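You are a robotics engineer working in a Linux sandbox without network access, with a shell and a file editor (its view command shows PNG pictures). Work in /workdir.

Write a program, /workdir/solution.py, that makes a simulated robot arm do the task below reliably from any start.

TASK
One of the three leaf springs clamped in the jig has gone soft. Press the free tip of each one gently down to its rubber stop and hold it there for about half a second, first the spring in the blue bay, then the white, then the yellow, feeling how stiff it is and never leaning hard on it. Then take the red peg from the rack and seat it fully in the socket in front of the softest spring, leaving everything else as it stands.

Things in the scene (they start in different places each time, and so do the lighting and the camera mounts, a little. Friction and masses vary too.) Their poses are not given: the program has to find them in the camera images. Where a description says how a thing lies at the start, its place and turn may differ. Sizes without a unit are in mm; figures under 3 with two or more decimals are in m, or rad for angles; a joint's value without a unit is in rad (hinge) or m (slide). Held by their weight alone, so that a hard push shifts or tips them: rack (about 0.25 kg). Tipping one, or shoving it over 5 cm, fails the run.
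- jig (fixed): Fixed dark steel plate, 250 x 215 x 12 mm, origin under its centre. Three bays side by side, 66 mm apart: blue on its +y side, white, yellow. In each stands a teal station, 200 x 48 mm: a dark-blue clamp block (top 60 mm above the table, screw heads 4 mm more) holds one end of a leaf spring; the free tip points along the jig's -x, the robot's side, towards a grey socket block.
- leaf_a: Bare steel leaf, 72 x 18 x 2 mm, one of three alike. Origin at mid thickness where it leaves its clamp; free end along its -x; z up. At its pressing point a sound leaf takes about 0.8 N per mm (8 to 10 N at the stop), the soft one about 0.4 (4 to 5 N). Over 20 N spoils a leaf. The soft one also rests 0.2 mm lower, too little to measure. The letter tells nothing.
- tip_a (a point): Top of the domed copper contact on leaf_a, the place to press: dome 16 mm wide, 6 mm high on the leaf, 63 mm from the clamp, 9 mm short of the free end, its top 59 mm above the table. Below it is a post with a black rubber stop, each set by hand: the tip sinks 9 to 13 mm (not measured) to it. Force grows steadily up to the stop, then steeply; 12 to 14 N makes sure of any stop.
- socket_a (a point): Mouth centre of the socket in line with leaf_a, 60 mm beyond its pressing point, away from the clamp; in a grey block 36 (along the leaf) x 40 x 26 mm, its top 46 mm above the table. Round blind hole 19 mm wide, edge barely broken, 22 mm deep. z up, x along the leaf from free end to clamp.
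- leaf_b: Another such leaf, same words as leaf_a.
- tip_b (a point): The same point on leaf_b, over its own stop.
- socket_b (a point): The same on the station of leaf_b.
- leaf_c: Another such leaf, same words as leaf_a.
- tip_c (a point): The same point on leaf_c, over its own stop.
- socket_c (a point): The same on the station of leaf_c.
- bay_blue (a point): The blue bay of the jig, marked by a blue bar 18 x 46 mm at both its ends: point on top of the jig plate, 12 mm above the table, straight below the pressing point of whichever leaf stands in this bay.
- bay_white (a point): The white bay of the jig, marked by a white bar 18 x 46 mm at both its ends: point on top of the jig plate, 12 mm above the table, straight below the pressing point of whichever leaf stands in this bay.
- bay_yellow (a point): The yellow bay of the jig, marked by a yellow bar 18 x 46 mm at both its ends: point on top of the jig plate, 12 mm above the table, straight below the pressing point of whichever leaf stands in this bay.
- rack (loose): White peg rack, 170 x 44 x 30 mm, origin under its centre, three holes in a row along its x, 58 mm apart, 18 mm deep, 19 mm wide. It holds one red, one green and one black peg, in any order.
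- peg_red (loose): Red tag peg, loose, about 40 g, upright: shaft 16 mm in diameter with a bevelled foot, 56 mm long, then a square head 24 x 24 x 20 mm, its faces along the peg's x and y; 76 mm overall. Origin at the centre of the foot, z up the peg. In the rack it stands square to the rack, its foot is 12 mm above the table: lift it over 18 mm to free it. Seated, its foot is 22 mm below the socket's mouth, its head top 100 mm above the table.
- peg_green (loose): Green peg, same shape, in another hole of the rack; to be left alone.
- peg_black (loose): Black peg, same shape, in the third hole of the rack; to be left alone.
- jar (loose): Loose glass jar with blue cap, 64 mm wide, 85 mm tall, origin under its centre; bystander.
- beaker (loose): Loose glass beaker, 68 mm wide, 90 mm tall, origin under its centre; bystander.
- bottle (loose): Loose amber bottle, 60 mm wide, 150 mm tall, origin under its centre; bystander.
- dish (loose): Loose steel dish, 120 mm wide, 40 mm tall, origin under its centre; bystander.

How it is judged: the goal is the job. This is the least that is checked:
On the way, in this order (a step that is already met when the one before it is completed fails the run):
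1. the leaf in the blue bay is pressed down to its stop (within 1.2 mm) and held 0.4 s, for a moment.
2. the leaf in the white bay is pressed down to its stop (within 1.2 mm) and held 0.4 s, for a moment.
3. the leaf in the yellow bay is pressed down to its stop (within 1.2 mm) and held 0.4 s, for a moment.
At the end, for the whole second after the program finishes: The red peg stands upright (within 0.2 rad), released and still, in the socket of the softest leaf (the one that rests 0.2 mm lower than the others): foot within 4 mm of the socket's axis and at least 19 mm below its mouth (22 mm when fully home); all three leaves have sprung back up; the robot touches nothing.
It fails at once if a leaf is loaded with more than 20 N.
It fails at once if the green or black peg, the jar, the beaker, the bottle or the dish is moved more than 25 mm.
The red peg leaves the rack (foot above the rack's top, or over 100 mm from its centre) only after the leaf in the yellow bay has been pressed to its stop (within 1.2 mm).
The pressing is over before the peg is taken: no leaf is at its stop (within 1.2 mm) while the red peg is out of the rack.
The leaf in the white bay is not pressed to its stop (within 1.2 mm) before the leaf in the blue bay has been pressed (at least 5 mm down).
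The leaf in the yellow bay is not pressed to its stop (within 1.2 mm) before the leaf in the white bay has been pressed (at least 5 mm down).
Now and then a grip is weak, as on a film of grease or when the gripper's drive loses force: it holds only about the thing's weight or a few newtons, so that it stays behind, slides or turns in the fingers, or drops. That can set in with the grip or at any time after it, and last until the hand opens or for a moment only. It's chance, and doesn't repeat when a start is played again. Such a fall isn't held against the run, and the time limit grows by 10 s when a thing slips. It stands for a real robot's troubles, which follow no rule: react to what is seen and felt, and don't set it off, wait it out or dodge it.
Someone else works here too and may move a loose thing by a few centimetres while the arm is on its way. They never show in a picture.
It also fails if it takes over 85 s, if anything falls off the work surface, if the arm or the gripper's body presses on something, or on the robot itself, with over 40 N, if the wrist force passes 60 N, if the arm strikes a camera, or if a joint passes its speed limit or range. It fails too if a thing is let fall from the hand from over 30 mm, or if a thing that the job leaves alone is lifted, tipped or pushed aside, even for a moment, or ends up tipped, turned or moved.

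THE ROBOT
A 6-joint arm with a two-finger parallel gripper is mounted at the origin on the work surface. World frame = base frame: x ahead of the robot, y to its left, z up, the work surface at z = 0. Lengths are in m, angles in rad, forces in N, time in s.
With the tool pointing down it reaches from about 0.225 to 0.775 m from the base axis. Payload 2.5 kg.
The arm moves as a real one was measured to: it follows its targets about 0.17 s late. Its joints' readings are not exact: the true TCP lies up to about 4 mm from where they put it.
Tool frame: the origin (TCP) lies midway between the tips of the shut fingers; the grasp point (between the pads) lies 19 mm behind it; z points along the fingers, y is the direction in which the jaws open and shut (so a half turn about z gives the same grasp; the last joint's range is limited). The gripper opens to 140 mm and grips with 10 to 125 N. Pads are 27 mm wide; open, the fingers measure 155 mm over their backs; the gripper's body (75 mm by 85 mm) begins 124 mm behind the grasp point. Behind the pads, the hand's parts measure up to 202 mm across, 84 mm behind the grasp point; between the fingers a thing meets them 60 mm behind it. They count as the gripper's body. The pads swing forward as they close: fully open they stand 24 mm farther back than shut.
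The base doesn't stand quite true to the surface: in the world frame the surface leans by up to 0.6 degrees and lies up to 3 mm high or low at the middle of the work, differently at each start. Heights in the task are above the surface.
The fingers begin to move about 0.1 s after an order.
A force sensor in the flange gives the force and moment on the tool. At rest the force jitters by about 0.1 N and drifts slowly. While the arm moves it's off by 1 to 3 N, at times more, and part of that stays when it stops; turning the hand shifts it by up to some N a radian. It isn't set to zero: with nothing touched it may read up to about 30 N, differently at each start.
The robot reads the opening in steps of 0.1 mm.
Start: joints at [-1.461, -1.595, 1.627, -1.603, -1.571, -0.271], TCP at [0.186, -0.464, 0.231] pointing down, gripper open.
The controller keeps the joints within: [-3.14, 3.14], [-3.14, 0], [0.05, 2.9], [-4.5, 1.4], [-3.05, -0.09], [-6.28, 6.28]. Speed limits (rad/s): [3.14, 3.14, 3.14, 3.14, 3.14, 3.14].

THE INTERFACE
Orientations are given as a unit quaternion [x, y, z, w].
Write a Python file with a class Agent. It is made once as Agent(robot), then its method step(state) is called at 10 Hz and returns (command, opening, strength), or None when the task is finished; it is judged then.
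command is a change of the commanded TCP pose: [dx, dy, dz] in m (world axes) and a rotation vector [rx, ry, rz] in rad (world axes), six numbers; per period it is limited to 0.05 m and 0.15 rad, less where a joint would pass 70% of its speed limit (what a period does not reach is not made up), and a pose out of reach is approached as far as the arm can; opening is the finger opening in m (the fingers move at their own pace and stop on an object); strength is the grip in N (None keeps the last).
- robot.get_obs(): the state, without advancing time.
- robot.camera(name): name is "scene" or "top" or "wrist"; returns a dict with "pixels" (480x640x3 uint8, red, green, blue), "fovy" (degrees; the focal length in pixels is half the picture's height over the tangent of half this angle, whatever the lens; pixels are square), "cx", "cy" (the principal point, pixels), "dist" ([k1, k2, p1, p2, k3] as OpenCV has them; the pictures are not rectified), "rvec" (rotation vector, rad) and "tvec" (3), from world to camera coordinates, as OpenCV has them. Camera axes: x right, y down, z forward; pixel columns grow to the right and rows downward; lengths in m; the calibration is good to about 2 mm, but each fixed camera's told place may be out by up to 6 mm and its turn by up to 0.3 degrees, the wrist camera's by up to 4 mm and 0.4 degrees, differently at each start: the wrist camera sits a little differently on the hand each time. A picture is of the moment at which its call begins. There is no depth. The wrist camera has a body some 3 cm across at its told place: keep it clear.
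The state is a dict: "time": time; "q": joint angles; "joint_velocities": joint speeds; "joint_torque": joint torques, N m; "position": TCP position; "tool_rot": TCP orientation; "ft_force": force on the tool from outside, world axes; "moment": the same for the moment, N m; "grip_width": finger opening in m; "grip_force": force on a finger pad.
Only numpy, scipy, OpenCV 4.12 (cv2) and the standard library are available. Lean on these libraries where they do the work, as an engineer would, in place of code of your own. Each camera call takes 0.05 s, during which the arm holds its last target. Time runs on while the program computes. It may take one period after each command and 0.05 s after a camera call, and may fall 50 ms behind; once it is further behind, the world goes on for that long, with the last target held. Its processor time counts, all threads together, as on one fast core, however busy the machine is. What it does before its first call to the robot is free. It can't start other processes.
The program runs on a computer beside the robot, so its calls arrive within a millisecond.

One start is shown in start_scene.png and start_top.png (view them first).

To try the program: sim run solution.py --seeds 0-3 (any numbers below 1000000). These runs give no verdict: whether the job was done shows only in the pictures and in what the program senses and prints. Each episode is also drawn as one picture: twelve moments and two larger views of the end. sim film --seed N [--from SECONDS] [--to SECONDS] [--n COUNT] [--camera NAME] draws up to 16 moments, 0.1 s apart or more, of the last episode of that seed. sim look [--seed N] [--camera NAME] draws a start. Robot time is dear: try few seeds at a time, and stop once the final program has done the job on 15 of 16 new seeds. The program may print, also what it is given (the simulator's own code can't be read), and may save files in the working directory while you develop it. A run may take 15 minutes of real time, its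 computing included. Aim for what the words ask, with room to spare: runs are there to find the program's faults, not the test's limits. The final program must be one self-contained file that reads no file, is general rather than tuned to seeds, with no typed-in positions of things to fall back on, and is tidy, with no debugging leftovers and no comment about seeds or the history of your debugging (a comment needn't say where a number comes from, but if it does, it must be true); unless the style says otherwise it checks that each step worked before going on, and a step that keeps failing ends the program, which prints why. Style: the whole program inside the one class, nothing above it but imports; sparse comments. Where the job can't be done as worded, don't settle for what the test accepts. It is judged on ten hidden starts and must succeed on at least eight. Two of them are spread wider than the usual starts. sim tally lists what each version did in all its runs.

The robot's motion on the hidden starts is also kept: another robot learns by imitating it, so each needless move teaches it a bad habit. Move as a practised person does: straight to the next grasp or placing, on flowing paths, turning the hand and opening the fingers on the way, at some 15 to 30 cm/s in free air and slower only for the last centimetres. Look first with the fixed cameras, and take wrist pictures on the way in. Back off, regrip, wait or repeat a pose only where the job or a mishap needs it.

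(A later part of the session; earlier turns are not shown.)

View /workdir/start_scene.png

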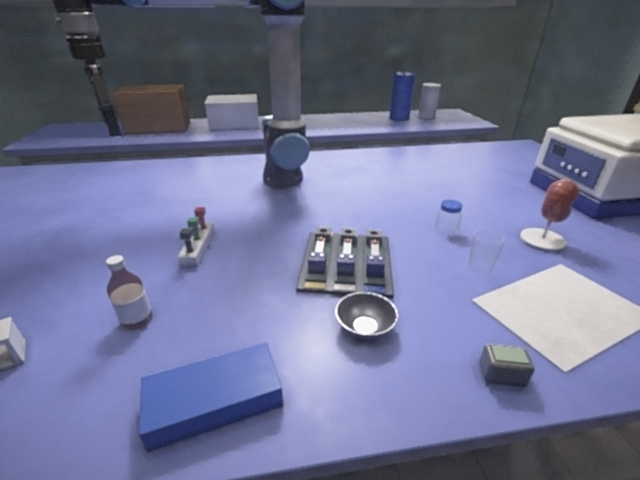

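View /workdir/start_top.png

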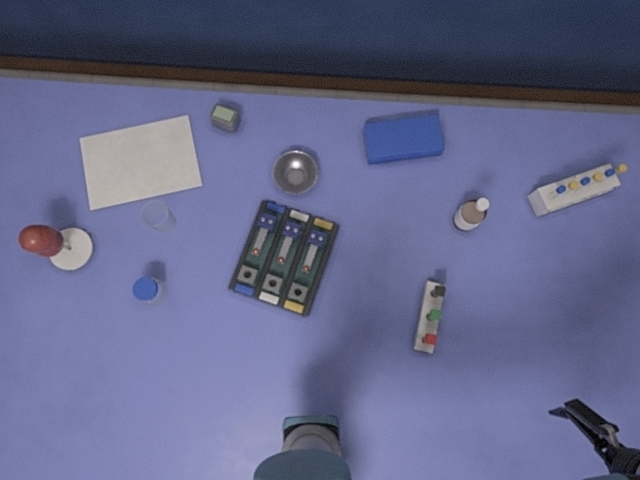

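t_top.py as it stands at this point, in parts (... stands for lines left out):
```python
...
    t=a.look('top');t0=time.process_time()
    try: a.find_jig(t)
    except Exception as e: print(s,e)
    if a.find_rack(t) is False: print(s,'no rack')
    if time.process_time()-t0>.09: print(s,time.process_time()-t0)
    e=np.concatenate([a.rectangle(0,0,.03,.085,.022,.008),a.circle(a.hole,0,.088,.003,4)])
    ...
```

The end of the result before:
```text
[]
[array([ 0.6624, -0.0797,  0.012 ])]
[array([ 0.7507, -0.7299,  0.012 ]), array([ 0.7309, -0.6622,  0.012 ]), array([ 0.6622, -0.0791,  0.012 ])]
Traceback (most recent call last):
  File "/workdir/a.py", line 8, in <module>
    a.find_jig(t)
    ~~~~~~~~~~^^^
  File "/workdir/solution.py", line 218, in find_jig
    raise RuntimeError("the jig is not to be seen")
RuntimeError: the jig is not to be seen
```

```bash
cd /workdir; cat > e1.py <<'E'
from ed import *
method('find_jig','''
    def find_jig(self, view):
        """Tries each pair of yellow or white patches as a bay's bars and keeps the best outline fit."""
        red, green, blue = cv2.split(cv2.blur(view["rgb"], (3, 3)))
        masks = [red - blue > level for level in (50, 30, 15)] + [green > level for level in (160, 135, 110)]
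        tried, best = [], 0.0
        for mask in masks:
            for near, far in itertools.permutations(self.blobs(view, mask, 0.012, 300e-6, 1500e-6), 2):
                along = far - near
                if abs(np.linalg.norm(along) - np.ptp(self.BAR_X)) > 0.012 or along @ near < 0:
                    continue
                if any(np.allclose([near, far], pair, atol=0.005) for pair in tried):
                    continue
                tried.append([near, far])
                bar = self.pose(near, self.heading(along) * self.UP)
                for bay in ("yellow", "white"):
                    guess = bar @ self.pose([-self.BAR_X[0], -self.BAYS[bay], -0.012])
                    jig, score = self.fit([view], self.jig_edges, [0, 1, 0], guess, [0.01, 0.01, 0, 0, 0, 0.05], 3)
                    if score > best:
                        self.jig, best = jig, score
            if best > 0.8:
                break
        if best < 0.45:
            raise RuntimeError("the jig is not to be seen")
''')
E
python3 e1.py; sed -i 's/    if a.find_rack/    sc=a.fit([t],a.jig_edges,[0,1,0],a.jig,[.01,.01,0,0,0,.05],3)[1]\n    if sc<.75: print(s,"score",sc,P(a.jig))\n    if a.find_rack/; s/>.09/>.2/' t_top.py; python3 t_top.py; cat solution.py devtail.py > dev.py; sim run dev.py --seeds 1-3
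```

```text
0 score 0.7171717171717171 [569.94 167.78   0.     0.     0.   -17.58]
17 score 0.6919191919191919 [630.49  -7.57   0.     0.     0.    -7.65]
29 score 0.7272727272727273 [621.46  90.76   0.     0.     0.   -15.83]
32 score 0.7171717171717171 [606.34  47.07   0.     0.     0.    -6.74]
33 score 0.6262626262626263 [528.   175.41   0.     0.     0.   -11.79]
35 score 0.7272727272727273 [484.96 106.24   0.     0.     0.    12.59]
43 score 0.6111111111111112 [546.05 117.06   0.     0.     0.     6.98]
47 score 0.7171717171717171 [616.2  116.54   0.     0.     0.   -14.13]
48 score 0.7272727272727273 [646.05 122.13   0.     0.     0.     0.03]
50 score 0.5959595959595959 [488.31 231.03   0.     0.     0.    13.26]
53 score 0.6868686868686869 [502.87 220.76   0.     0.     0.    14.23]
63 score 0.702020202020202 [591.29  96.     0.     0.     0.     5.3 ]
64 score 0.6212121212121212 [503.37 149.51   0.     0.     0.    -8.89]
64 0.20387958500000014
65 score 0.5757575757575758 [523.74 150.12   0.     0.     0.   -13.85]
74 score 0.7424242424242424 [539.54 203.67   0.     0.     0.     3.68]
76 score 0.5252525252525253 [613.05  58.49   0.     0.     0.     5.33]
76 0.2791666150000003
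78 score 0.6363636363636364 [489.39 153.48   0.     0.     0.     9.82]
79 0.2015513870000003
seed 1: ran (23.4 s)
  peaks (forces smoothed over 0.04 s; joint_speed as a share of its limit): {'wrist_N': 30.09, 'joint_speed': 0.23}
  printed:
    blue leaf: 0.85 N/mm
    white leaf: 0.83 N/mm
    yellow leaf: 0.53 N/mm
    tag 82336
seed 2: ran (24.9 s)
  peaks (forces smoothed over 0.04 s; joint_speed as a share of its limit): {'wrist_N': 20.24, 'joint_speed': 0.23}
  printed:
    blue leaf: 0.75 N/mm
    white leaf: 0.68 N/mm
    yellow leaf: 0.47 N/mm
    tag 91490
seed 3: ran (25.4 s)
  peaks (forces smoothed over 0.04 s; joint_speed as a share of its limit): {'wrist_N': 21.94, 'joint_speed': 0.24}
  printed:
    blue leaf: 0.85 N/mm
    white leaf: 0.39 N/mm
    yellow leaf: 0.75 N/mm
    tag 36278
seed 1 drawn, picture: /workdir/pics/film_6_1.png
seed 2 drawn, picture: /workdir/pics/film_6_2.png
seed 3 drawn, picture: /workdir/pics/film_6_3.png
3 run
```

```bash
cd /workdir; cat > show.py <<'E'
from off import *
import sys
tags=sys.argv[1:];rows=[]
for tag in tags:
    log,pics,fits=pickle.load(open(f'd/r_{tag}.pkl','rb'));print('==',tag)
    for t,n,r in fits:
        if n!='find_jig': print(' %.2f'%t,n,P(r[0]),'%.2f'%r[1])
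    last=None;im=np.full((400,1800,3),255,'u1');k=-1
    for n,st,T,o in log:
        if n!=last:
            print(n,'%.1f'%st['time'],end='; ')
            if n=='press' or n.endswith('insert'): k=min(k+1,3);f0=st['ft_force'];z0=st['position'][2]
        last=n
        if n=='press' or n.endswith('insert'):
            u=int(k*450+(z0-st['position'][2])*(15000 if k<3 else 12000));f=st['ft_force']-f0
            for val,col in((f[2],(0,0,255)),(2*st['grip_force'],(255,0,0)),(f[0],(0,170,0)),(f[1],(150,150,150))): cv2.circle(im,(u,int(320-val*20)),2,col,-1)
    for f in(0,5,10,15): im[320-f*20]=200
    rows.append(im);print()
cv2.imwrite('m.png',np.vstack(rows))
E
cp m.png m2.png; python3 show.py 82336 91490 36278
```

View /workdir/m.png

View /workdir/pics/film_6_3.png

```text
== 82336
 0.05 calibrate_wrist [ 198.47 -527.76  454.99 -179.94    0.03  -68.  ] 1.00
 2.20 track_jig [499.85  26.13   0.15   0.22   0.37  15.27] 0.72
 2.65 track_jig [499.33  25.97  -0.03   0.19  -0.02  15.32] 0.96
 14.90 track_peg [ 516.02 -223.75   12.      0.      0.    -18.37] 1.00
 14.90 track_peg [ 516.1  -224.36   11.11    0.      0.    -18.96] 0.75
 15.25 track_peg [ 516.32 -224.2    11.11    0.      0.    -18.68] 1.00
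 15.25 track_peg [ 516.53 -223.94   11.74    0.      0.    -18.8 ] 0.81
 15.70 track_peg [ 517.12 -224.39   11.74    0.      0.    -18.54] 1.00
 15.70 track_peg [ 516.71 -224.33   11.21    0.      0.    -18.75] 0.76
 16.25 track_peg [ 517.14 -224.8    11.21    0.      0.    -18.85] 1.00
 16.25 track_peg [ 516.76 -224.63   10.5     0.      0.    -18.76] 0.70
 17.60 track_jig [501.1   27.51   1.25   0.81  -0.27  15.18] 0.67
 18.05 track_jig [500.22  26.59   0.18   0.47   0.01  15.24] 0.79
reach_leaf/sweep 0.0; press 3.0; reach_leaf/sweep 7.2; press 8.0; reach_leaf/sweep 10.4; press 11.2; pick_upright 14.3; carry/sweep 16.6; insert 18.3; let_go 21.0; let_go/sweep 21.4;  22.1; 
== 91490
 0.05 calibrate_wrist [ 194.61 -528.19  454.06  179.99    0.05  -68.28] 1.00
 2.30 track_jig [503.83  51.21  -1.19   0.57  -0.35 -14.09] 0.81
 2.75 track_jig [502.76  50.73  -1.14   0.26  -0.18 -14.11] 0.81
 15.90 track_peg [ 550.61 -340.18   12.      0.      0.    -26.77] 0.75
 15.90 track_peg [ 550.8  -339.66   12.65    0.      0.    -25.78] 0.75
 16.25 track_peg [ 551.73 -341.63   12.65    0.      0.    -26.39] 0.91
 16.25 track_peg [ 550.46 -343.75    5.36    0.      0.    -25.92] 0.73
 16.70 track_peg [ 551.4  -342.31    5.36    0.      0.    -26.97] 1.00
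 16.70 track_peg [ 551.05 -342.97    6.67    0.      0.    -26.44] 0.72
 17.25 track_peg [ 551.43 -342.4     6.67    0.      0.    -26.9 ] 0.94
 17.25 track_peg [ 551.29 -342.65    6.92    0.      0.    -26.89] 0.76
 19.20 track_jig [503.83  51.55  -0.56   0.72  -0.33 -14.12] 0.72
 19.65 track_jig [503.24  51.13  -1.67   0.81  -0.37 -14.18] 0.89
reach_leaf/sweep 0.0; press 3.1; reach_leaf/sweep 5.6; press 6.4; reach_leaf/sweep 10.9; press 11.7; pick_upright 14.8; carry/sweep 17.6; insert 19.9; let_go 22.5; let_go/sweep 22.9;  23.6; 
== 36278
 0.05 calibrate_wrist [ 196.46 -530.61  456.69 -179.94    0.03  -68.08] 1.00
 2.60 track_jig [530.63 152.08  -2.98   0.72  -0.86   2.61] 0.80
 3.05 track_jig [529.53 151.34  -3.14   0.44  -0.72   2.68] 0.96
 15.70 track_peg [ 592.34 -325.75   12.      0.      0.    -34.41] 0.78
 15.70 track_peg [ 592.49 -324.57   13.95    0.      0.    -33.4 ] 0.75
 16.05 track_peg [ 593.69 -327.3    13.95    0.      0.    -34.7 ] 0.81
 16.05 track_peg [ 591.47 -330.44    3.75    0.      0.    -34.22] 0.67
 16.50 track_peg [ 593.05 -328.91    3.75    0.      0.    -34.01] 1.00
 16.50 track_peg [ 592.34 -329.42    5.36    0.      0.    -34.05] 0.65
 17.05 track_peg [ 593.1  -329.73    5.36    0.      0.    -34.46] 1.00
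 17.05 track_peg [ 592.48 -329.31    4.74    0.      0.    -34.35] 0.71
 19.40 track_jig [530.98 152.21  -1.91   0.67  -0.86   2.65] 0.83
 19.85 track_jig [529.81 151.66  -2.74   0.62  -0.72   2.61] 0.84
reach_leaf/sweep 0.0; press 3.4; reach_leaf/sweep 6.1; press 6.9; reach_leaf/sweep 9.8; press 10.6; pick_upright 14.3; carry/sweep 17.4; insert 20.1; let_go 23.0; let_go/sweep 23.4;  24.1;
```

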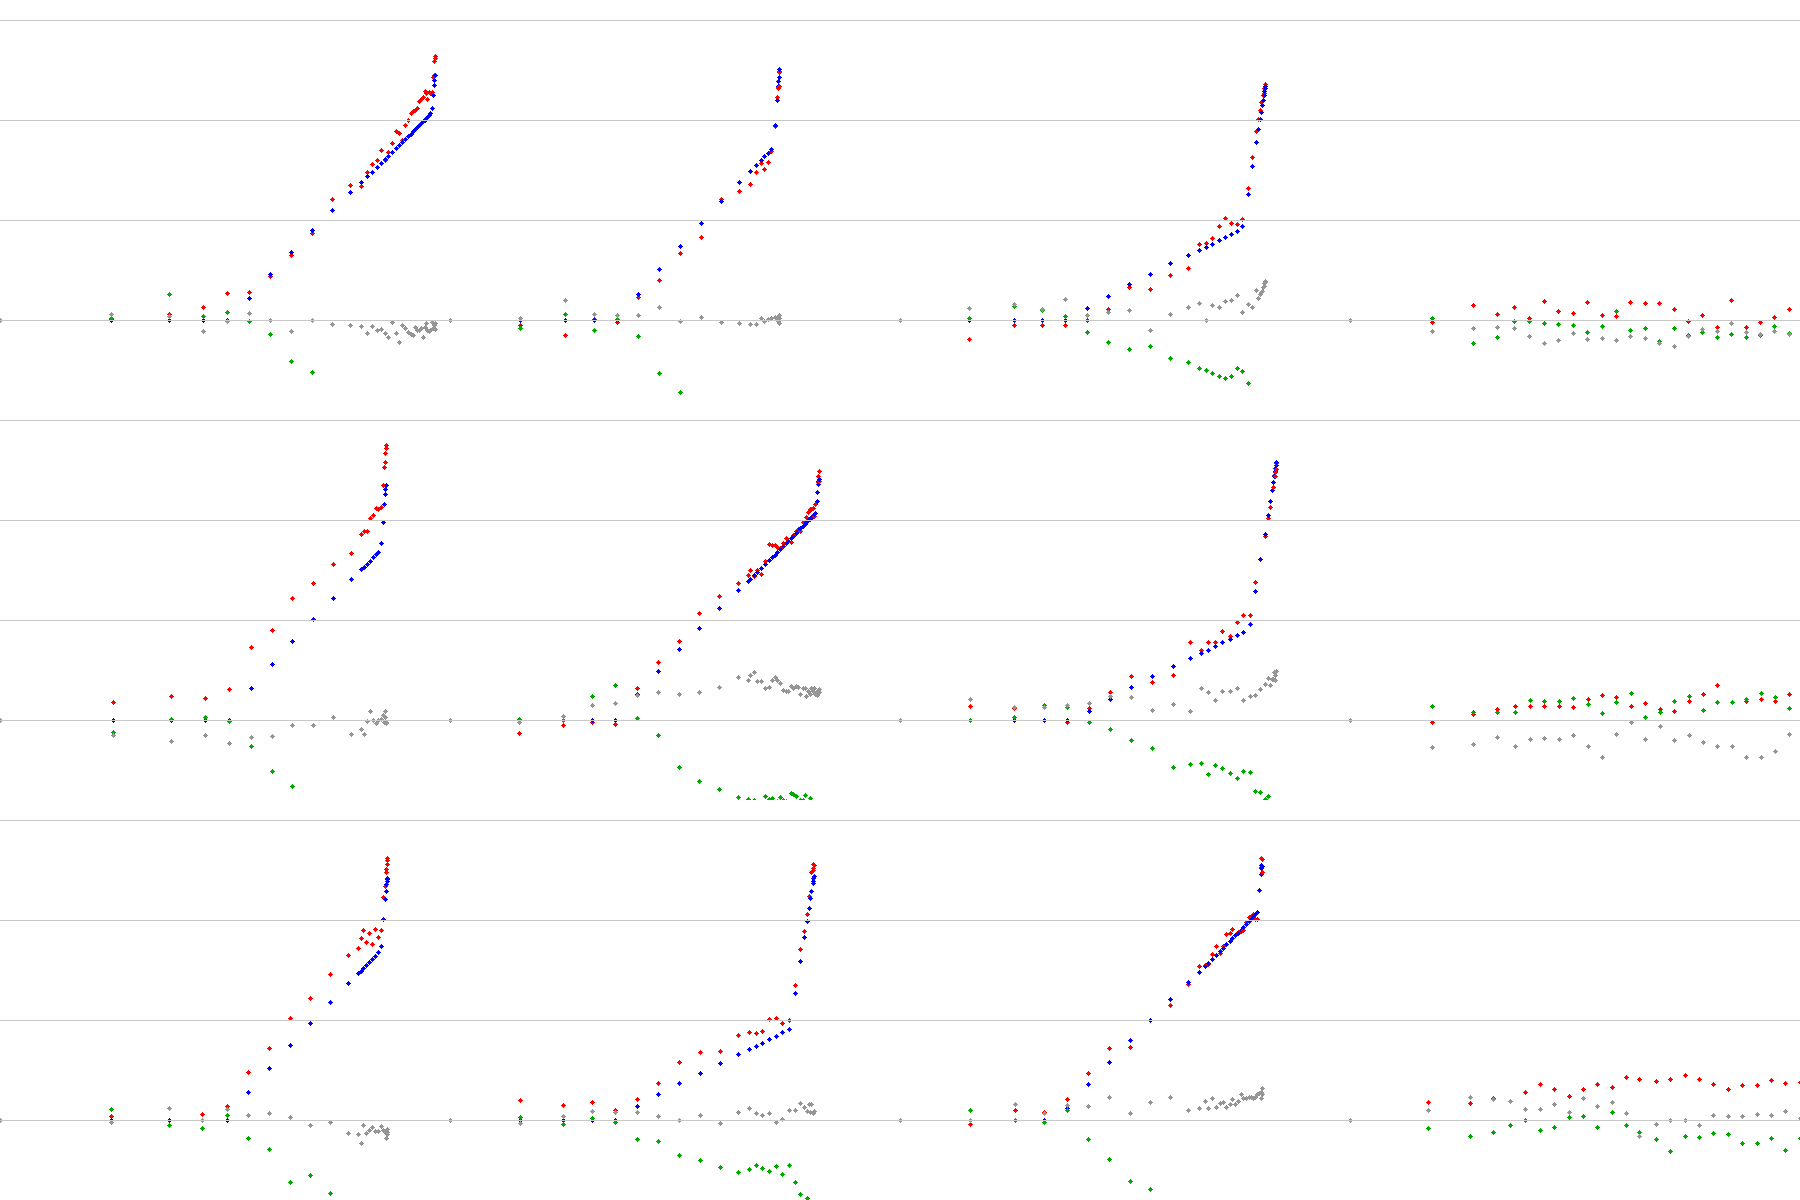

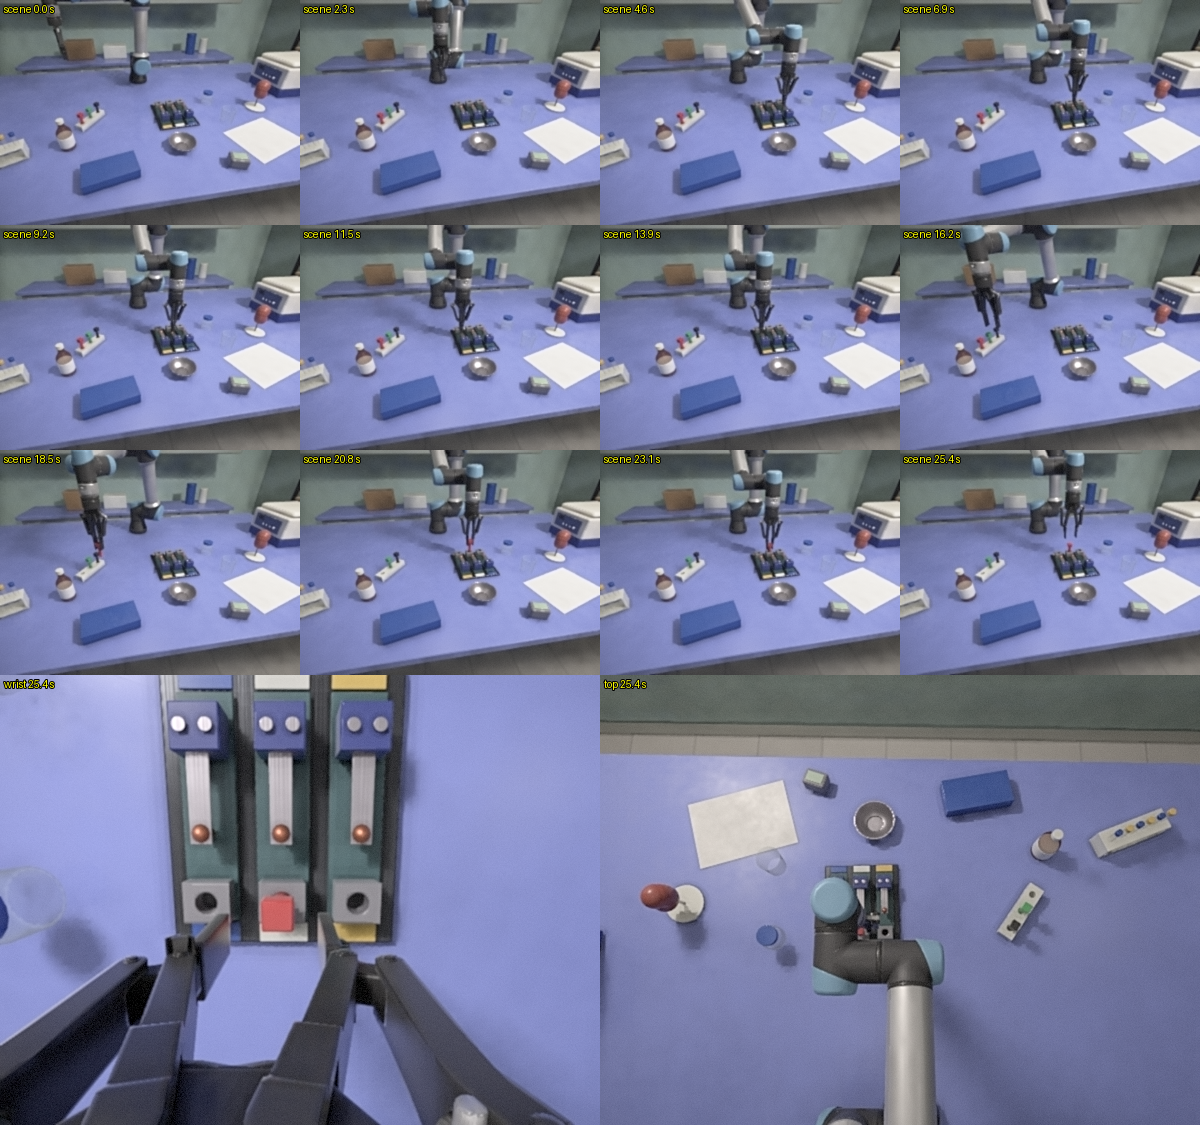

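```bash
cd /workdir; cat > e1.py <<'E'
from ed import *
s=load()
a=s.index('    # ---- the job ----');b=s.index('    # ---- finding things ----')
new='''    # ---- the job ----

    def run(self):
        top = self.look("top")
        self.find_jig(top)
        self.find_rack(top)
        self.calibrate_wrist()
        self.opening = 0.0
        stiffness = {}
        for bay in self.BAYS:
            yield from self.reach_leaf(bay, first=not stiffness)
            stiffness[bay] = yield from self.press(bay)
            print(f"{bay} leaf: {stiffness[bay] / 1000:.2f} N/mm")
        soft, second, _ = sorted(stiffness, key=stiffness.get)
        if stiffness[soft] > 0.85 * stiffness[second]:
            raise RuntimeError("no leaf feels clearly softer than the others")
        for attempt in range(5):
            pick = self.pick_upright(again=attempt > 0) if self.peg[2, 2] > 0.95 else self.pick_fallen()
            if not (yield from pick):
                trouble = "the peg was not gripped"
            elif not ((yield from self.carry(soft)) and (yield from self.insert(soft))):
                trouble = "the peg slipped out of the fingers"
            else:
                yield from self.let_go()
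                if self.track_peg() and self.seated(soft):
                    break
                trouble = "the peg is not seen in its socket"
            print(f"Looking again: {trouble}")
            yield from self.find_peg_again()
            if self.seated(soft):
                break
        else:
            raise RuntimeError(f"after five tries {trouble}")
        print(f"The red peg is seated in the {soft} bay")

    def reach_leaf(self, bay, first):
        def hover():
            return self.downward(self.jig @ self.pose([0, self.BAYS[bay], self.DOME_Z + 0.005]))

        end, seen = hover()[:3, 3], []
        if first:
            via, looks = [end + 0.09 * self.UP], [0.12, 0.015]
        else:
            height = end[2] + 0.016
            via, looks = [[*self.target[:2, 3], height], [*end[:2], height]], []
        yield from self.sweep(via, hover, looks, lambda: seen.append(self.track_jig()), end_speed=0.015)
        if first and not any(seen):
            raise RuntimeError("the wrist camera does not find the jig")

    def press(self, bay):
        """Presses a leaf to its stop, holds it there and returns its stiffness."""
        rest = self.apply(self.jig, [0, self.BAYS[bay], self.DOME_Z])[2]
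        start, pad_zero = self.target, self.state["grip_force"]
        free, curve = [self.state["ft_force"][2]], []
        travel, pending, held = 0.0, 0.0, 0
        while True:
            depth = rest - self.state["position"][2]
            if depth < -0.0015:
                free.append(self.state["ft_force"][2])
            # The two pads share the load and do not drift; the flange sensor bounds them.
            flange = self.state["ft_force"][2] - np.median(free[-3:])
            force = np.clip(2 * (self.state["grip_force"] - pad_zero), flange - 3, flange + 3)
            curve.append((depth, force))
            held = held + 1 if force > self.PRESS_FORCE - 1.8 else 0
            if held > 5:
                break
            if depth > 0.02 or len(curve) > 90:
                raise RuntimeError(f"the stop of the {bay} leaf was not felt")
            # Near the stop, order no more travel than it could take if it came now.
            advance = 0.85 * ((self.PRESS_FORCE - force) / self.STOP_STIFFNESS - pending)
            if force < 7.0:
                advance = min(max(advance, 0.008 - depth - pending), 0.0015)
            pending = 0.92 * advance + 0.41 * pending
            travel += advance
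            # Follow the arc of the dome, 7 mm above the leaf's root, so as not to drag it.
            sunk = max(0.0, depth + pending)
            outward = (0.007 * sunk - sunk**2 / 2) / 0.063
            yield self.moved(start, -travel * self.UP - outward * self.jig[:3, 0])
        depths, forces = np.array(curve).T
        bending = (forces > 0.5) & (depths < depth - 0.0022)
        if bending.sum() < 3 or np.ptp(depths[bending]) < 0.002:
            raise RuntimeError(f"the {bay} leaf does not give")
        return np.polyfit(depths[bending], forces[bending], 1)[0]

    def pick_upright(self, again):
        def grasp():
            # A peg that fell back may lean: close on its hole's line, so that the pads right it.
            offset = min(self.apply(np.linalg.inv(self.peg), self.hole_floors()), key=np.linalg.norm)
            across = offset[1] if again and np.linalg.norm(offset) < 0.015 else 0.0
            return self.downward(self.peg @ self.pose([0, across, self.HEAD_Z - 0.021]))

        def off_target():
            return np.linalg.norm(grasp()[:3, 3] - self.target[:3, 3])

        self.peg_views, seen = [], [True]
        start, end = self.target[:3, 3], grasp()[:3, 3]
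        height = end[2] + 0.085
        via = [[*start[:2], height]] * int(start[2] < height - 0.03) + [[*end[:2], height], end + 0.02 * self.UP]
        free = self.state["ft_force"]
        for goal in self.sweep(via, grasp, [0.2, 0.12, 0.05], lambda: seen.append(self.track_peg())):
            if self.state["position"][2] > end[2] + 0.05:
                free = self.state["ft_force"]
                self.opening = self.PEG_OPENING
            unseen = not seen[-1] and np.linalg.norm(goal[:3, 3] - grasp()[:3, 3]) < 0.05
            if unseen or (self.opening and self.bumped(free)):
                yield from self.back_out()
                return False
            yield goal
        yield self.target
        if self.track_peg() and off_target() > 0.003:
            if off_target() > 0.012:
                yield from self.back_out()
                return False
            yield from self.sweep([], grasp)
        if not again:
            self.rack = self.peg @ self.pose([-self.hole, 0, -self.RACK_FLOOR])
        return (yield from self.grip())

    def pick_fallen(self):
        """Takes a lying peg by its head with the hand aslant, so that it can be stood up in the air."""
        grasp = self.slanted_grasp()
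        yield from self.sweep([], lambda: self.moved(grasp @ self.pose([0, 0, -0.04]), 0.07 * self.UP))
        yield from self.settle()
        self.peg_views.append(self.look("wrist"))
        self.peg, _ = self.fit_peg(self.peg_views, self.peg, [0.01, 0.01, 0.01, 0.2, 0.2, 0.3])
        grasp, self.opening = self.slanted_grasp(), self.NARROW_OPENING
        free = self.state["ft_force"]
        for goal in self.sweep([grasp[:3, 3] + 0.06 * self.UP, grasp[:3, 3] + 0.03 * self.UP], lambda: grasp, speed=0.06):
            if self.bumped(free):
                yield from self.back_out()
                return False
            yield goal
        yield self.target
        return (yield from self.grip())

    def grip(self):
        for _ in range(3):
            wide, self.opening = self.opening, 0.0
            for _ in range(8):
                yield self.target
                if self.holding() and self.state["grip_force"] > 0.5 * self.GRIP:
                    # The pads centre the head and square it up.
                    head = np.linalg.inv(self.tool()) @ self.peg @ self.pose([0, 0, self.HEAD_Z])
                    pitch = np.arctan2(-head[0, 2], -head[2, 2])
                    self.held = (self.pose(head[:3, 3] * [1, 0, 1], [0, pitch, 0])
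                                 @ self.pose([0, 0, self.HEAD_Z], [np.pi, 0, 0]))
                    return True
            missed, self.opening = not self.holding(), wide
            yield from self.wait(4)
            if missed:
                break
        yield from self.back_out()
        return False

    def carry(self, bay):
        def hover():
            return self.over_socket(bay, 0.005)

        def check():
            view = self.look("wrist")
            self.track_held(view)
            self.track_jig(view)

        aslant = self.held[2, 2] > -0.95
        self.spin = self.best_spin(bay) if aslant else 0.0
        start, end = self.target[:3, 3], hover()[:3, 3]
        height = end[2] + 0.05
        a, b = np.r_[start[:2], height], np.r_[end[:2], height]
        via = [start + 0.01 * self.UP, a, a + self.limit((b - a) / 2, 0.07), b]
        route = self.sweep(via, hover, [0.1, 0.012], check, end_speed=0.015, turn_after=0.1 if aslant else 0.035)
        return (yield from self.while_holding(route))

    def insert(self, bay):
        """Lowers the peg home; if it meets the rim, looks again and then searches around."""
        ring = [0.003 * np.array([np.cos(a), np.sin(a), 0]) for a in np.radians([0, 180, 60, 240, 120, 300])]
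        for offset in [np.zeros(3), *ring, 2 * ring[0], 2 * ring[1]]:
            if not (yield from self.while_holding(self.lower(bay))):
                return False
            if self.foot_height(bay) < 0.004 - self.SOCKET_DEPTH:
                return True
            yield from self.wait(2)
            view = self.look("wrist")
            self.track_jig(view)
            self.track_held(view)
            if self.foot_height(bay) < -0.5 * self.SOCKET_DEPTH:
                return True
            print("The peg met the socket's rim")
            above = self.moved(self.over_socket(bay, max(self.foot_height(bay), 0) + 0.004),
                               self.downward(self.target)[:3, :3] @ offset)
            yield from self.sweep([self.target[:3, 3] + 0.006 * self.UP], lambda: above, speed=0.04)
            yield from self.settle()
        raise RuntimeError("the peg does not go into the socket")

    def lower(self, bay):
        """Descends until the foot bears, slowly at the mouth and the floor, giving way to side forces."""
        free = self.state["ft_force"]
        while self.foot_height(bay) > -self.SOCKET_DEPTH - 0.004:
            force = self.state["ft_force"] - free
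            lead = self.state["position"][2] - self.target[2, 3]
            if force[2] > 4.5 or lead > 0.03:
                yield self.moved(self.target, lead * self.UP)
                return
            side = force * [1, 1, 0] * (np.linalg.norm(force[:2]) > 3)
            if np.linalg.norm(force) < 2.5:
                free = free + 0.3 * force
            ordered = self.foot_height(bay) - lead
            advance = 0.0012 if ordered > -0.004 else np.clip(0.6 * (ordered + self.SOCKET_DEPTH - 0.001), 0.0005, 0.004)
            yield self.moved(self.target, self.limit(side * 6e-5, 0.0005) - advance * self.UP)

    def let_go(self):
        self.peg, self.peg_views = self.levelled(self.tool() @ self.held), []
        self.opening = self.PEG_OPENING
        for _ in range(15):
            yield self.target
            if self.state["grip_width"] > 0.04:
                break
        else:
            raise RuntimeError("the fingers do not open")
        yield from self.back_out()

    # ---- checks and planning ----

    def holding(self):
        return 0.013 < self.state["grip_width"] < 0.036

    def bumped(self, free):
        return np.linalg.norm(self.state["ft_force"] - free) > 9 or self.state["grip_force"] > 2

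    def seated(self, bay):
        x, y, z = self.apply(np.linalg.inv(self.socket(bay)), self.peg[:3, 3])
        return self.peg[2, 2] > 0.95 and np.hypot(x, y) < 0.012 and z < -0.5 * self.SOCKET_DEPTH

    def socket(self, bay):
        return self.jig @ self.pose([self.SOCKET_X, self.BAYS[bay], self.SOCKET_Z])

    def hole_floors(self):
        return [self.apply(self.rack, [self.hole, 0, self.RACK_FLOOR]),
                *(self.apply(self.socket(bay), [0, 0, -self.SOCKET_DEPTH]) for bay in self.BAYS)]

    def over_socket(self, bay, height):
        """Tool pose that holds the peg upright, its foot this far above the mouth."""
        foot = self.levelled(self.socket(bay)) @ self.pose(height * self.UP, self.spin * self.UP)
        return foot @ np.linalg.inv(self.held)

    def foot_height(self, bay):
        return (self.tool() @ self.held)[2, 3] - self.socket(bay)[2, 3]

    def table_height(self, point):
        return self.jig[2, 3] - self.jig[:2, 2] @ (point[:2] - self.jig[:2, 3])

    def on_jig(self, point):
        x, y, _ = self.apply(np.linalg.inv(self.jig), point)
        return abs(x - np.mean(self.BAR_X)) < 0.125 and abs(y) < 0.108

    def clearance(self, tool):
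        """Least distance from the slightly open hand to the table, the jig and the rack with its pegs."""
        half = self.NARROW_OPENING / 2
        hand = [(x, side * y, -z) for x in (-0.0135, 0, 0.0135) for side in (-1, 1) for z in np.arange(0, 0.14, 0.012)
                for y in (half, half + np.interp(z, [0.03, 0.05, 0.1], [0.008, 0.025, 0.055]))]
        points = self.apply(tool, hand + [(0.085, 0.015, -0.21), (0.04, 0, -0.143)])
        # Each box stands on the table: frame, centre x and y, half sizes, height.
        boxes = [(self.jig, 0.018, 0, 0.125, 0.108, 0.012), (self.rack, 0, 0, 0.088, 0.025, 0.032)]
        boxes += [(self.rack, x, 0, 0.018, 0.018, 0.092) for x in self.HOLES if x != self.hole]
        for y in self.BAYS.values():
            boxes += [(self.jig, 0.018, y, 0.1, 0.024, 0.02), (self.jig, self.SOCKET_X, y, 0.018, 0.02, self.SOCKET_Z),
                      (self.jig, 0.027, y, 0.036, 0.009, self.DOME_Z), (self.jig, 0.081, y, 0.018, 0.02, 0.064)]
        gaps = [self.apply(np.linalg.inv(self.jig), points)[:, 2].min()]
        for frame, x, y, *size in boxes:
            gaps.append((np.abs(self.apply(np.linalg.inv(frame), points) - [x, y, 0]) - size).max(axis=1).min())
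        return min(gaps)

    def reachable(self, tool):
        wrist = self.apply(tool, [0, 0, -0.344])
        last_joint = self.state["q"][5] - self.turn_between(self.target, tool)[2]
        return 0.24 < np.hypot(*wrist[:2]) < 0.77 and abs(last_joint) < 5.5

    def slanted_grasp(self):
        axis, head = self.peg[:3, 2], self.apply(self.peg, [0, 0, self.HEAD_Z])
        level = self.downward(self.pose(head, self.heading(-axis) * self.UP))
        options = []
        for slant, x, z in itertools.product(np.radians(range(0, 61, 6)), (0, 0.004, 0.008), (0.002, 0.005, 0.009, 0.014)):
            tool = level @ self.pose(turn=[0, slant, 0]) @ self.pose([x, 0, z])
            later_slant = np.arccos(axis[2]) - slant
            if later_slant < 1.2 and self.reachable(tool):
                gap = self.clearance(tool)
                if gap > 0.0005:
                    options.append((4 * min(gap, 0.003) + z - 0.5 * x - 0.02 * max(slant + 0.15, later_slant), tool))
        if not options:
            raise RuntimeError("the peg has fallen where the fingers cannot take it")
        return max(options, key=lambda option: option[0])[1]

    def best_spin(self, bay):
        """The peg's turn about its own axis that suits a slanted hand best."""
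        options = []
        for self.spin in np.radians(range(0, 360, 15)):
            tool = self.over_socket(bay, -self.SOCKET_DEPTH)
            if self.reachable(tool) and self.clearance(tool) > 0.005:
                options.append((np.linalg.norm(self.turn_between(self.target, tool)), self.spin))
        if not options:
            raise RuntimeError("the socket is out of reach with this grip")
        return min(options)[1]

    # ---- motion ----

    def sweep(self, via, goal, looks=(), on_look=None, speed=SPEED, end_speed=0.0, turn_after=0.035):
        """Follows a spline to goal(), which on_look may revise at the given distances from the end."""
        start, planned = self.target, goal()
        points = np.array([start[:3, 3], *(via or [(start + planned)[:3, 3] / 2]), planned[:3, 3]])
        knots = np.r_[0, 0, np.linspace(0, 1, len(points) - 1), 1, 1]
        path = BSpline(knots, points, 2)(np.linspace(0, 1, 200))
        legs = np.linalg.norm(np.diff(path, axis=0), axis=1) + 1e-9
        arc = np.r_[0, np.cumsum(legs)]
        share = np.interp(arc, [min(turn_after, 0.4 * arc[-1]), max(arc[-1] - 0.035, 0.75 * arc[-1])], [0, 1])
        share = share**2 * (3 - 2 * share)
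        turning = np.gradient(share, arc).clip(0) * np.linalg.norm(self.turn_between(start, planned))
        bend = np.linalg.norm(np.gradient(np.gradient(path, arc, axis=0), arc, axis=0), axis=1)
        cap = np.minimum(self.TURN_RATE / (turning + 1e-9), np.sqrt(1.5 * self.ACCEL / (bend + 1e-9)))
        cap = np.r_[0, np.minimum(cap[1:-1], speed), end_speed]
        pace = np.sqrt((cap**2 + 2 * self.ACCEL * np.abs(arc[:, None] - arc)).min(axis=1))
        times = np.r_[0, np.cumsum(2 * legs / (pace[1:] + pace[:-1]))]
        looks, shift = list(looks), np.zeros(3)
        for t in np.linspace(0, times[-1], int(times[-1] / self.DT) + 2)[1:]:
            *point, turned, left = (np.interp(t, times, c) for c in (*path.T, share, arc[-1] - arc))
            if looks and left < looks[0]:
                looks = [d for d in looks if d <= left]
                on_look()
            end = goal()
            gap = end[:3, 3] - planned[:3, 3] - shift
            while left < 0.06 and np.linalg.norm(gap) > 0.008:
                nudge = self.limit(gap / 2, 0.015)
                shift, gap = shift + nudge, gap - nudge
                yield self.moved(self.target, nudge)
            shift = shift + self.limit(gap, 0.008)
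            yield self.moved(start, point + shift - start[:3, 3], turned * self.turn_between(start, end))
        while np.linalg.norm(self.turn_between(self.target, end)) > 1e-3:
            yield end

    def while_holding(self, route):
        move = np.zeros(3)
        for goal in route:
            if not self.holding():
                for share in (0.6, 0.3):
                    yield self.moved(self.target, share * np.r_[move[:2], max(move[2], 0)])
                return False
            move = goal[:3, 3] - self.target[:3, 3]
            yield goal
        return self.holding()

    def back_out(self):
        lead = self.state["position"] - self.target[:3, 3]
        if np.linalg.norm(lead) > 0.002:
            yield self.moved(self.target, lead + 0.003 * self.UP)
        end = self.moved(self.target, 0.06 * self.UP)
        yield from self.sweep([], lambda: end)

    def wait(self, periods):
        for _ in range(periods):
            yield self.target

    def settle(self):
        yield from self.wait(4)
        self.target = self.tool()

'''
s=s[:a]+new+s[b:]
i=s.rindex('    def on_jig');j=s.index('    def calibrate_wrist')
s=s[:i]+'''    def track_held(self, view):
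        """Notices a peg that has slid or turned between the pads."""
        seen, cover = self.fit_peg([view], view["tool"] @ self.held, [0.001, 0, 0.01, 0, 0.15, 0])
        held = np.linalg.inv(view["tool"]) @ seen
        x, _, z = (np.linalg.inv(self.held) @ held)[:3, 3]
        if cover > 0 and (abs(x) > 0.003 or abs(z) > 0.005):
            print("The peg has moved in the fingers")
            self.held = held

    def find_peg_again(self):
        def over(point):
            place = np.r_[point[:2], self.table_height(point) + 0.15]
            return self.downward(self.moved(self.target, place - self.target[:3, 3])) @ self.pose([-0.01, 0, 0])

        self.opening = self.PEG_OPENING
        if self.target[2, 3] < 0.11:
            yield from self.wait(2)
            yield from self.back_out()
        self.opening = 0.1
        yield from self.settle()
        for _ in range(3):
            for name in ("wrist", "top", "scene"):
                view = self.look(name)
                spot = self.nearest_red(view, np.r_[self.target[:2, 3], 0.03], 0.35, 600e-6, 6000e-6)
                if spot is not None:
                    break
            else:
                aside = self.moved(self.downward(self.target) @ self.pose([-0.07, 0, 0]), 0.04 * self.UP)
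                yield from self.sweep([], lambda: aside)
                continue
            lookout = over(spot)
            if name == "wrist" and np.linalg.norm(lookout[:2, 3] - self.target[:2, 3]) < 0.04:
                self.identify_pose(view, spot)
                return
            yield from self.sweep([], lambda: lookout)
            yield from self.settle()
        raise RuntimeError("the red peg is not to be seen")

    def identify_pose(self, view, spot):
        """Decides whether the red patch is the peg standing in a hole or lying, and how."""
        pixel, table = self.project(view, spot), self.table_height(spot)
        floor = self.SOCKET_Z - self.SOCKET_DEPTH if self.on_jig(spot) else self.RACK_FLOOR
        head = self.unproject(view, pixel, table + floor + self.HEAD_Z)[0]
        guess = self.pose(head - self.HEAD_Z * self.UP, self.heading(self.target[:, 0]) * self.UP)
        standing, standing_cover = self.fit_peg([view], guess, [0.005, 0.005, 0, 0.05, 0.05, 0.4])
        middle = self.unproject(view, pixel, table + (0.035 if self.on_jig(spot) else 0.012))[0]
        flat = self.pose([-0.043, 0, 0], [0, np.pi / 2 - 0.07, 0])
        lying, _ = max((self.fit_peg([view], self.pose(middle, yaw * self.UP) @ flat, [0, 0.01, 0.01, 0.5, 0, 0])
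                        for yaw in np.radians(range(0, 360, 45))), key=lambda found: found[1])
        lying, lying_cover = self.fit_peg([view], lying, [0.005, 0.005, 0.005, 0.2, 0.2, 0.3])
        near_hole = np.linalg.norm(self.hole_floors() - standing[:3, 3], axis=1).min() < 0.06
        if near_hole and standing_cover > 0.9 * lying_cover:
            top = self.pose([0, 0, self.PEG_LENGTH])
            self.peg = self.levelled(standing @ top) @ np.linalg.inv(top)
        else:
            self.peg, self.peg_views = lying, [view]

'''+s[j:]
open('solution.py','w').write(s)
method('track_peg','''
    def track_peg(self):
        """Follows the top of the upright peg's head; successive views also give its height."""
        view, before = self.look("wrist"), self.peg
        top = self.apply(before, [0, 0, self.PEG_LENGTH])
        spot = self.nearest_red(view, top, 0.1, 350e-6, 2500e-6)
        if spot is None:
            return False
        edges = self.rectangle(0, 0, self.PEG_LENGTH, 0.0117, 0.0117, 0.003)
        for yaw in (0, 0.4, -0.4):
            guess = self.moved(before, spot - top, yaw * self.UP)
            peg, score = self.fit([view], edges, [1, -1.5, 0], guess, [0.01, 0.01, 0, 0, 0, 0.3], 14)
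            if score > 0.6:
                break
        else:
            return False
        if np.linalg.norm(peg[:3, 3] - before[:3, 3]) > 0.004:
            self.peg_views = []
        self.peg_views.append(view)
        self.peg, _ = self.fit(self.peg_views, edges, [0.5, -1, 0], peg, [0.01, 0.01, 0.002, 0, 0, 0.3], 3)
        return True
''')
rep('''    def track_jig(self):
        view = self.look("wrist")
''','''    def track_jig(self, view=None):
        view = view or self.look("wrist")
''')
rep('''        level = self.pose(self.jig[:3, 3], self.heading(self.jig[:, 0]) * self.UP)
''','''        level = self.levelled(self.jig)
''')
rep('''        return best > 0
''','''        if not best:
            raise RuntimeError("the rack with the red peg is not to be seen")
''')
rep('''    def fit(self, views''','''    @staticmethod
    def redness(view):
        """Positive on the red peg; copper, amber and yellow have too much green over blue."""
        red, green, blue = cv2.split(cv2.blur(view["rgb"], (3, 3)))
        return red - green - 2.5 * np.maximum(green - blue - 4, 0) - 22

    def nearest_red(self, view, point, within, least, most):
        spots = self.blobs(view, self.redness(view) > 5, point[2], least, most)
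        return min((s for s in spots if np.linalg.norm(s - point) < within),
                   key=lambda s: np.linalg.norm(s - point), default=None)

    def fit_peg(self, views, guess, spread):
        """Moves the peg's silhouette, about its head, to cover red pixels; returns its pose and the net cover."""
        head = np.array(list(itertools.product((-0.0125, 0.0125), (-0.0125, 0.0125), (-0.01, 0.0105))))
        shaft = [self.circle(0, 0, z, 0.008, 12)[:, 0] for z in (0.001 - self.HEAD_Z, -0.01)]
        corners = np.concatenate([head, *shaft])
        centred = guess @ self.pose([0, 0, self.HEAD_Z])
        patches = []
        for view in views:
            middle = self.project(view, self.apply(guess, [0, 0, self.PEG_LENGTH / 2])).round()
            patch = cv2.getRectSubPix(np.clip(self.redness(view) / 12, -1, 1), (201, 201), tuple(middle))
            patches.append((view, middle - 100.25, cv2.resize(patch, None, fx=2, fy=2)))

        def posed(x):
            full = np.zeros(6)
            full[np.flatnonzero(spread)] = x
            return centred @ self.pose(*np.split(full * spread, 2))

        def cost(x):
            points, total = self.apply(posed(x), corners), 4 * x @ x
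            for view, origin, patch in patches:
                pixels = np.int32(32 * (self.project(view, points) - origin))
                mask = np.zeros(patch.shape, np.uint8)
                for part in np.split(pixels, [len(head)]):
                    cv2.fillConvexPoly(mask, cv2.convexHull(part), 1, shift=4)
                total -= cv2.mean(patch, mask)[0] * cv2.countNonZero(mask) / 4
            return total

        x = np.zeros(np.count_nonzero(spread))
        for size in (0.8, -0.4):
            simplex = np.vstack([x, x + size * np.eye(len(x))])
            result = minimize(cost, x, method="Nelder-Mead",
                              options={"initial_simplex": simplex, "xatol": 0.03, "fatol": 1.0})
            x = result.x
        return posed(x) @ self.pose([0, 0, -self.HEAD_Z]), -result.fun

    def fit(self, views''')
method('downward','''
    def levelled(self, frame):
        return self.pose(frame[:3, 3], self.heading(frame[:, 0]) * self.UP)

    def downward(self, frame):
        return self.levelled(frame) @ self.pose(turn=[np.pi, 0, 0])
''')
rep('import least_squares','import least_squares, minimize')
rep('PEG_LENGTH, RACK_FLOOR = 0.076, 0.012','PEG_LENGTH, HEAD_Z, RACK_FLOOR = 0.076, 0.066, 0.012')
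rep('12.5, 6500.0','13.0, 6000.0')
rep('PEG_OPENING, GRIP = 0.055, 40.0','PEG_OPENING, NARROW_OPENING, GRIP = 0.055, 0.04, 40.0')
rep('self.jig = self.peg = self.held = None\n        self.opening = 0.14','self.jig = self.rack = self.hole = self.peg = self.held = None\n        self.opening, self.spin = 0.14, 0.0')
rep('[self.rectangle(x, y, 0.0125, 0.009, 0.023, 0.012) for x in self.BAR_X[1:]]','[self.rectangle(self.BAR_X[1], y, 0.0125, 0.009, 0.023, 0.012)]')
rep('''        for attempt in range(5):''','''        self.peg[2, 3] = self.table_height(self.peg[:3, 3]) + self.RACK_FLOOR
        for attempt in range(5):''')
E
python3 e1.py
cat > t_held.py <<'E'
from off import *
import sys
ims=[]
for tag in sys.argv[1:]:
    log,pics,fits=pickle.load(open(f'd/r_{tag}.pkl','rb'));rb=Rb();a=A(rb)
    for w,n,st,c,d in pics:
        if d['held'] is None or not .015<st['grip_width']<.03: continue
        a.__dict__.update(d);rb.set(st,{n:c});v=a.look(n);h=a.held.copy();h[1,3]=0
        t0=time.process_time();T,cov=a.fit_peg([v],v['tool']@h,[.001,0,.01,0,.15,0]);t1=time.process_time()-t0
        print(tag,'%.1f'%st['time'],P(a.held)[:3],P(np.linalg.inv(v['tool']@h)@T),round(cov),'%.0fms'%(t1*1e3),P(np.linalg.inv(a.jig)@v['tool']@h)[:3])
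        e=np.concatenate([a.rectangle(0,0,.076,.012,.012,.003),a.circle(0,0,.001,.008,16)])
        im=draw(a,v,e,T,3,300);v['rgb']=np.dstack([np.clip(a.redness(v)/12,-1,1)*127+128]*3);ims.append(np.vstack([im,draw(a,v,e,T,3,300)]))
ims=ims[:18];ims+=[ims[0]*0]*(-len(ims)%6)
cv2.imwrite('m.png',np.vstack([np.hstack(ims[i:i+6]) for i in range(0,len(ims),6)]))
E
python3 t_held.py 82336 91490 36278
```

View /workdir/m.png

```text
82336 17.6 [-0.03  0.2  45.97] [-5.34  0.    1.85 -0.    4.95  0.  ] 2122 27ms [ -52.8  -178.28  101.01]
82336 18.1 [-0.03  0.2  45.97] [-2.   -0.    1.17 -0.    2.36 -0.  ] 2333 24ms [-58.12 -84.48  87.75]
82336 21.0 [-0.03  0.2  45.97] [-5.56  0.    2.34 -0.    5.29 -0.  ] 2234 25ms [-58.85 -66.84  22.47]
91490 19.2 [-0.08 -0.42 45.  ] [-5.13  0.   -2.38  0.    4.59 -0.  ] 1842 22ms [  15.35 -177.27  101.17]
91490 19.6 [-0.08 -0.42 45.  ] [-2.08 -0.   -2.55  0.    2.39  0.  ] 2085 22ms [-42.19 -91.1   83.78]
91490 22.5 [-0.08 -0.42 45.  ] [-5.81  0.   -0.78  0.    5.62 -0.  ] 2028 21ms [-59.31 -66.85  22.9 ]
36278 19.4 [-0.11 -0.16 45.88] [-0.98  0.   -1.47 -0.    1.55 -0.  ] 2337 22ms [ -29.43 -138.81   99.8 ]
36278 19.9 [-0.11 -0.16 45.88] [ 0.87 -0.   -0.49  0.    0.19 -0.  ] 2583 25ms [-51.54 -34.42  81.74]
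36278 23.0 [-0.11 -0.16 45.88] [-3.86  0.   -0.84 -0.    3.75  0.  ] 2561 20ms [-59.86  -0.55  19.32]
```

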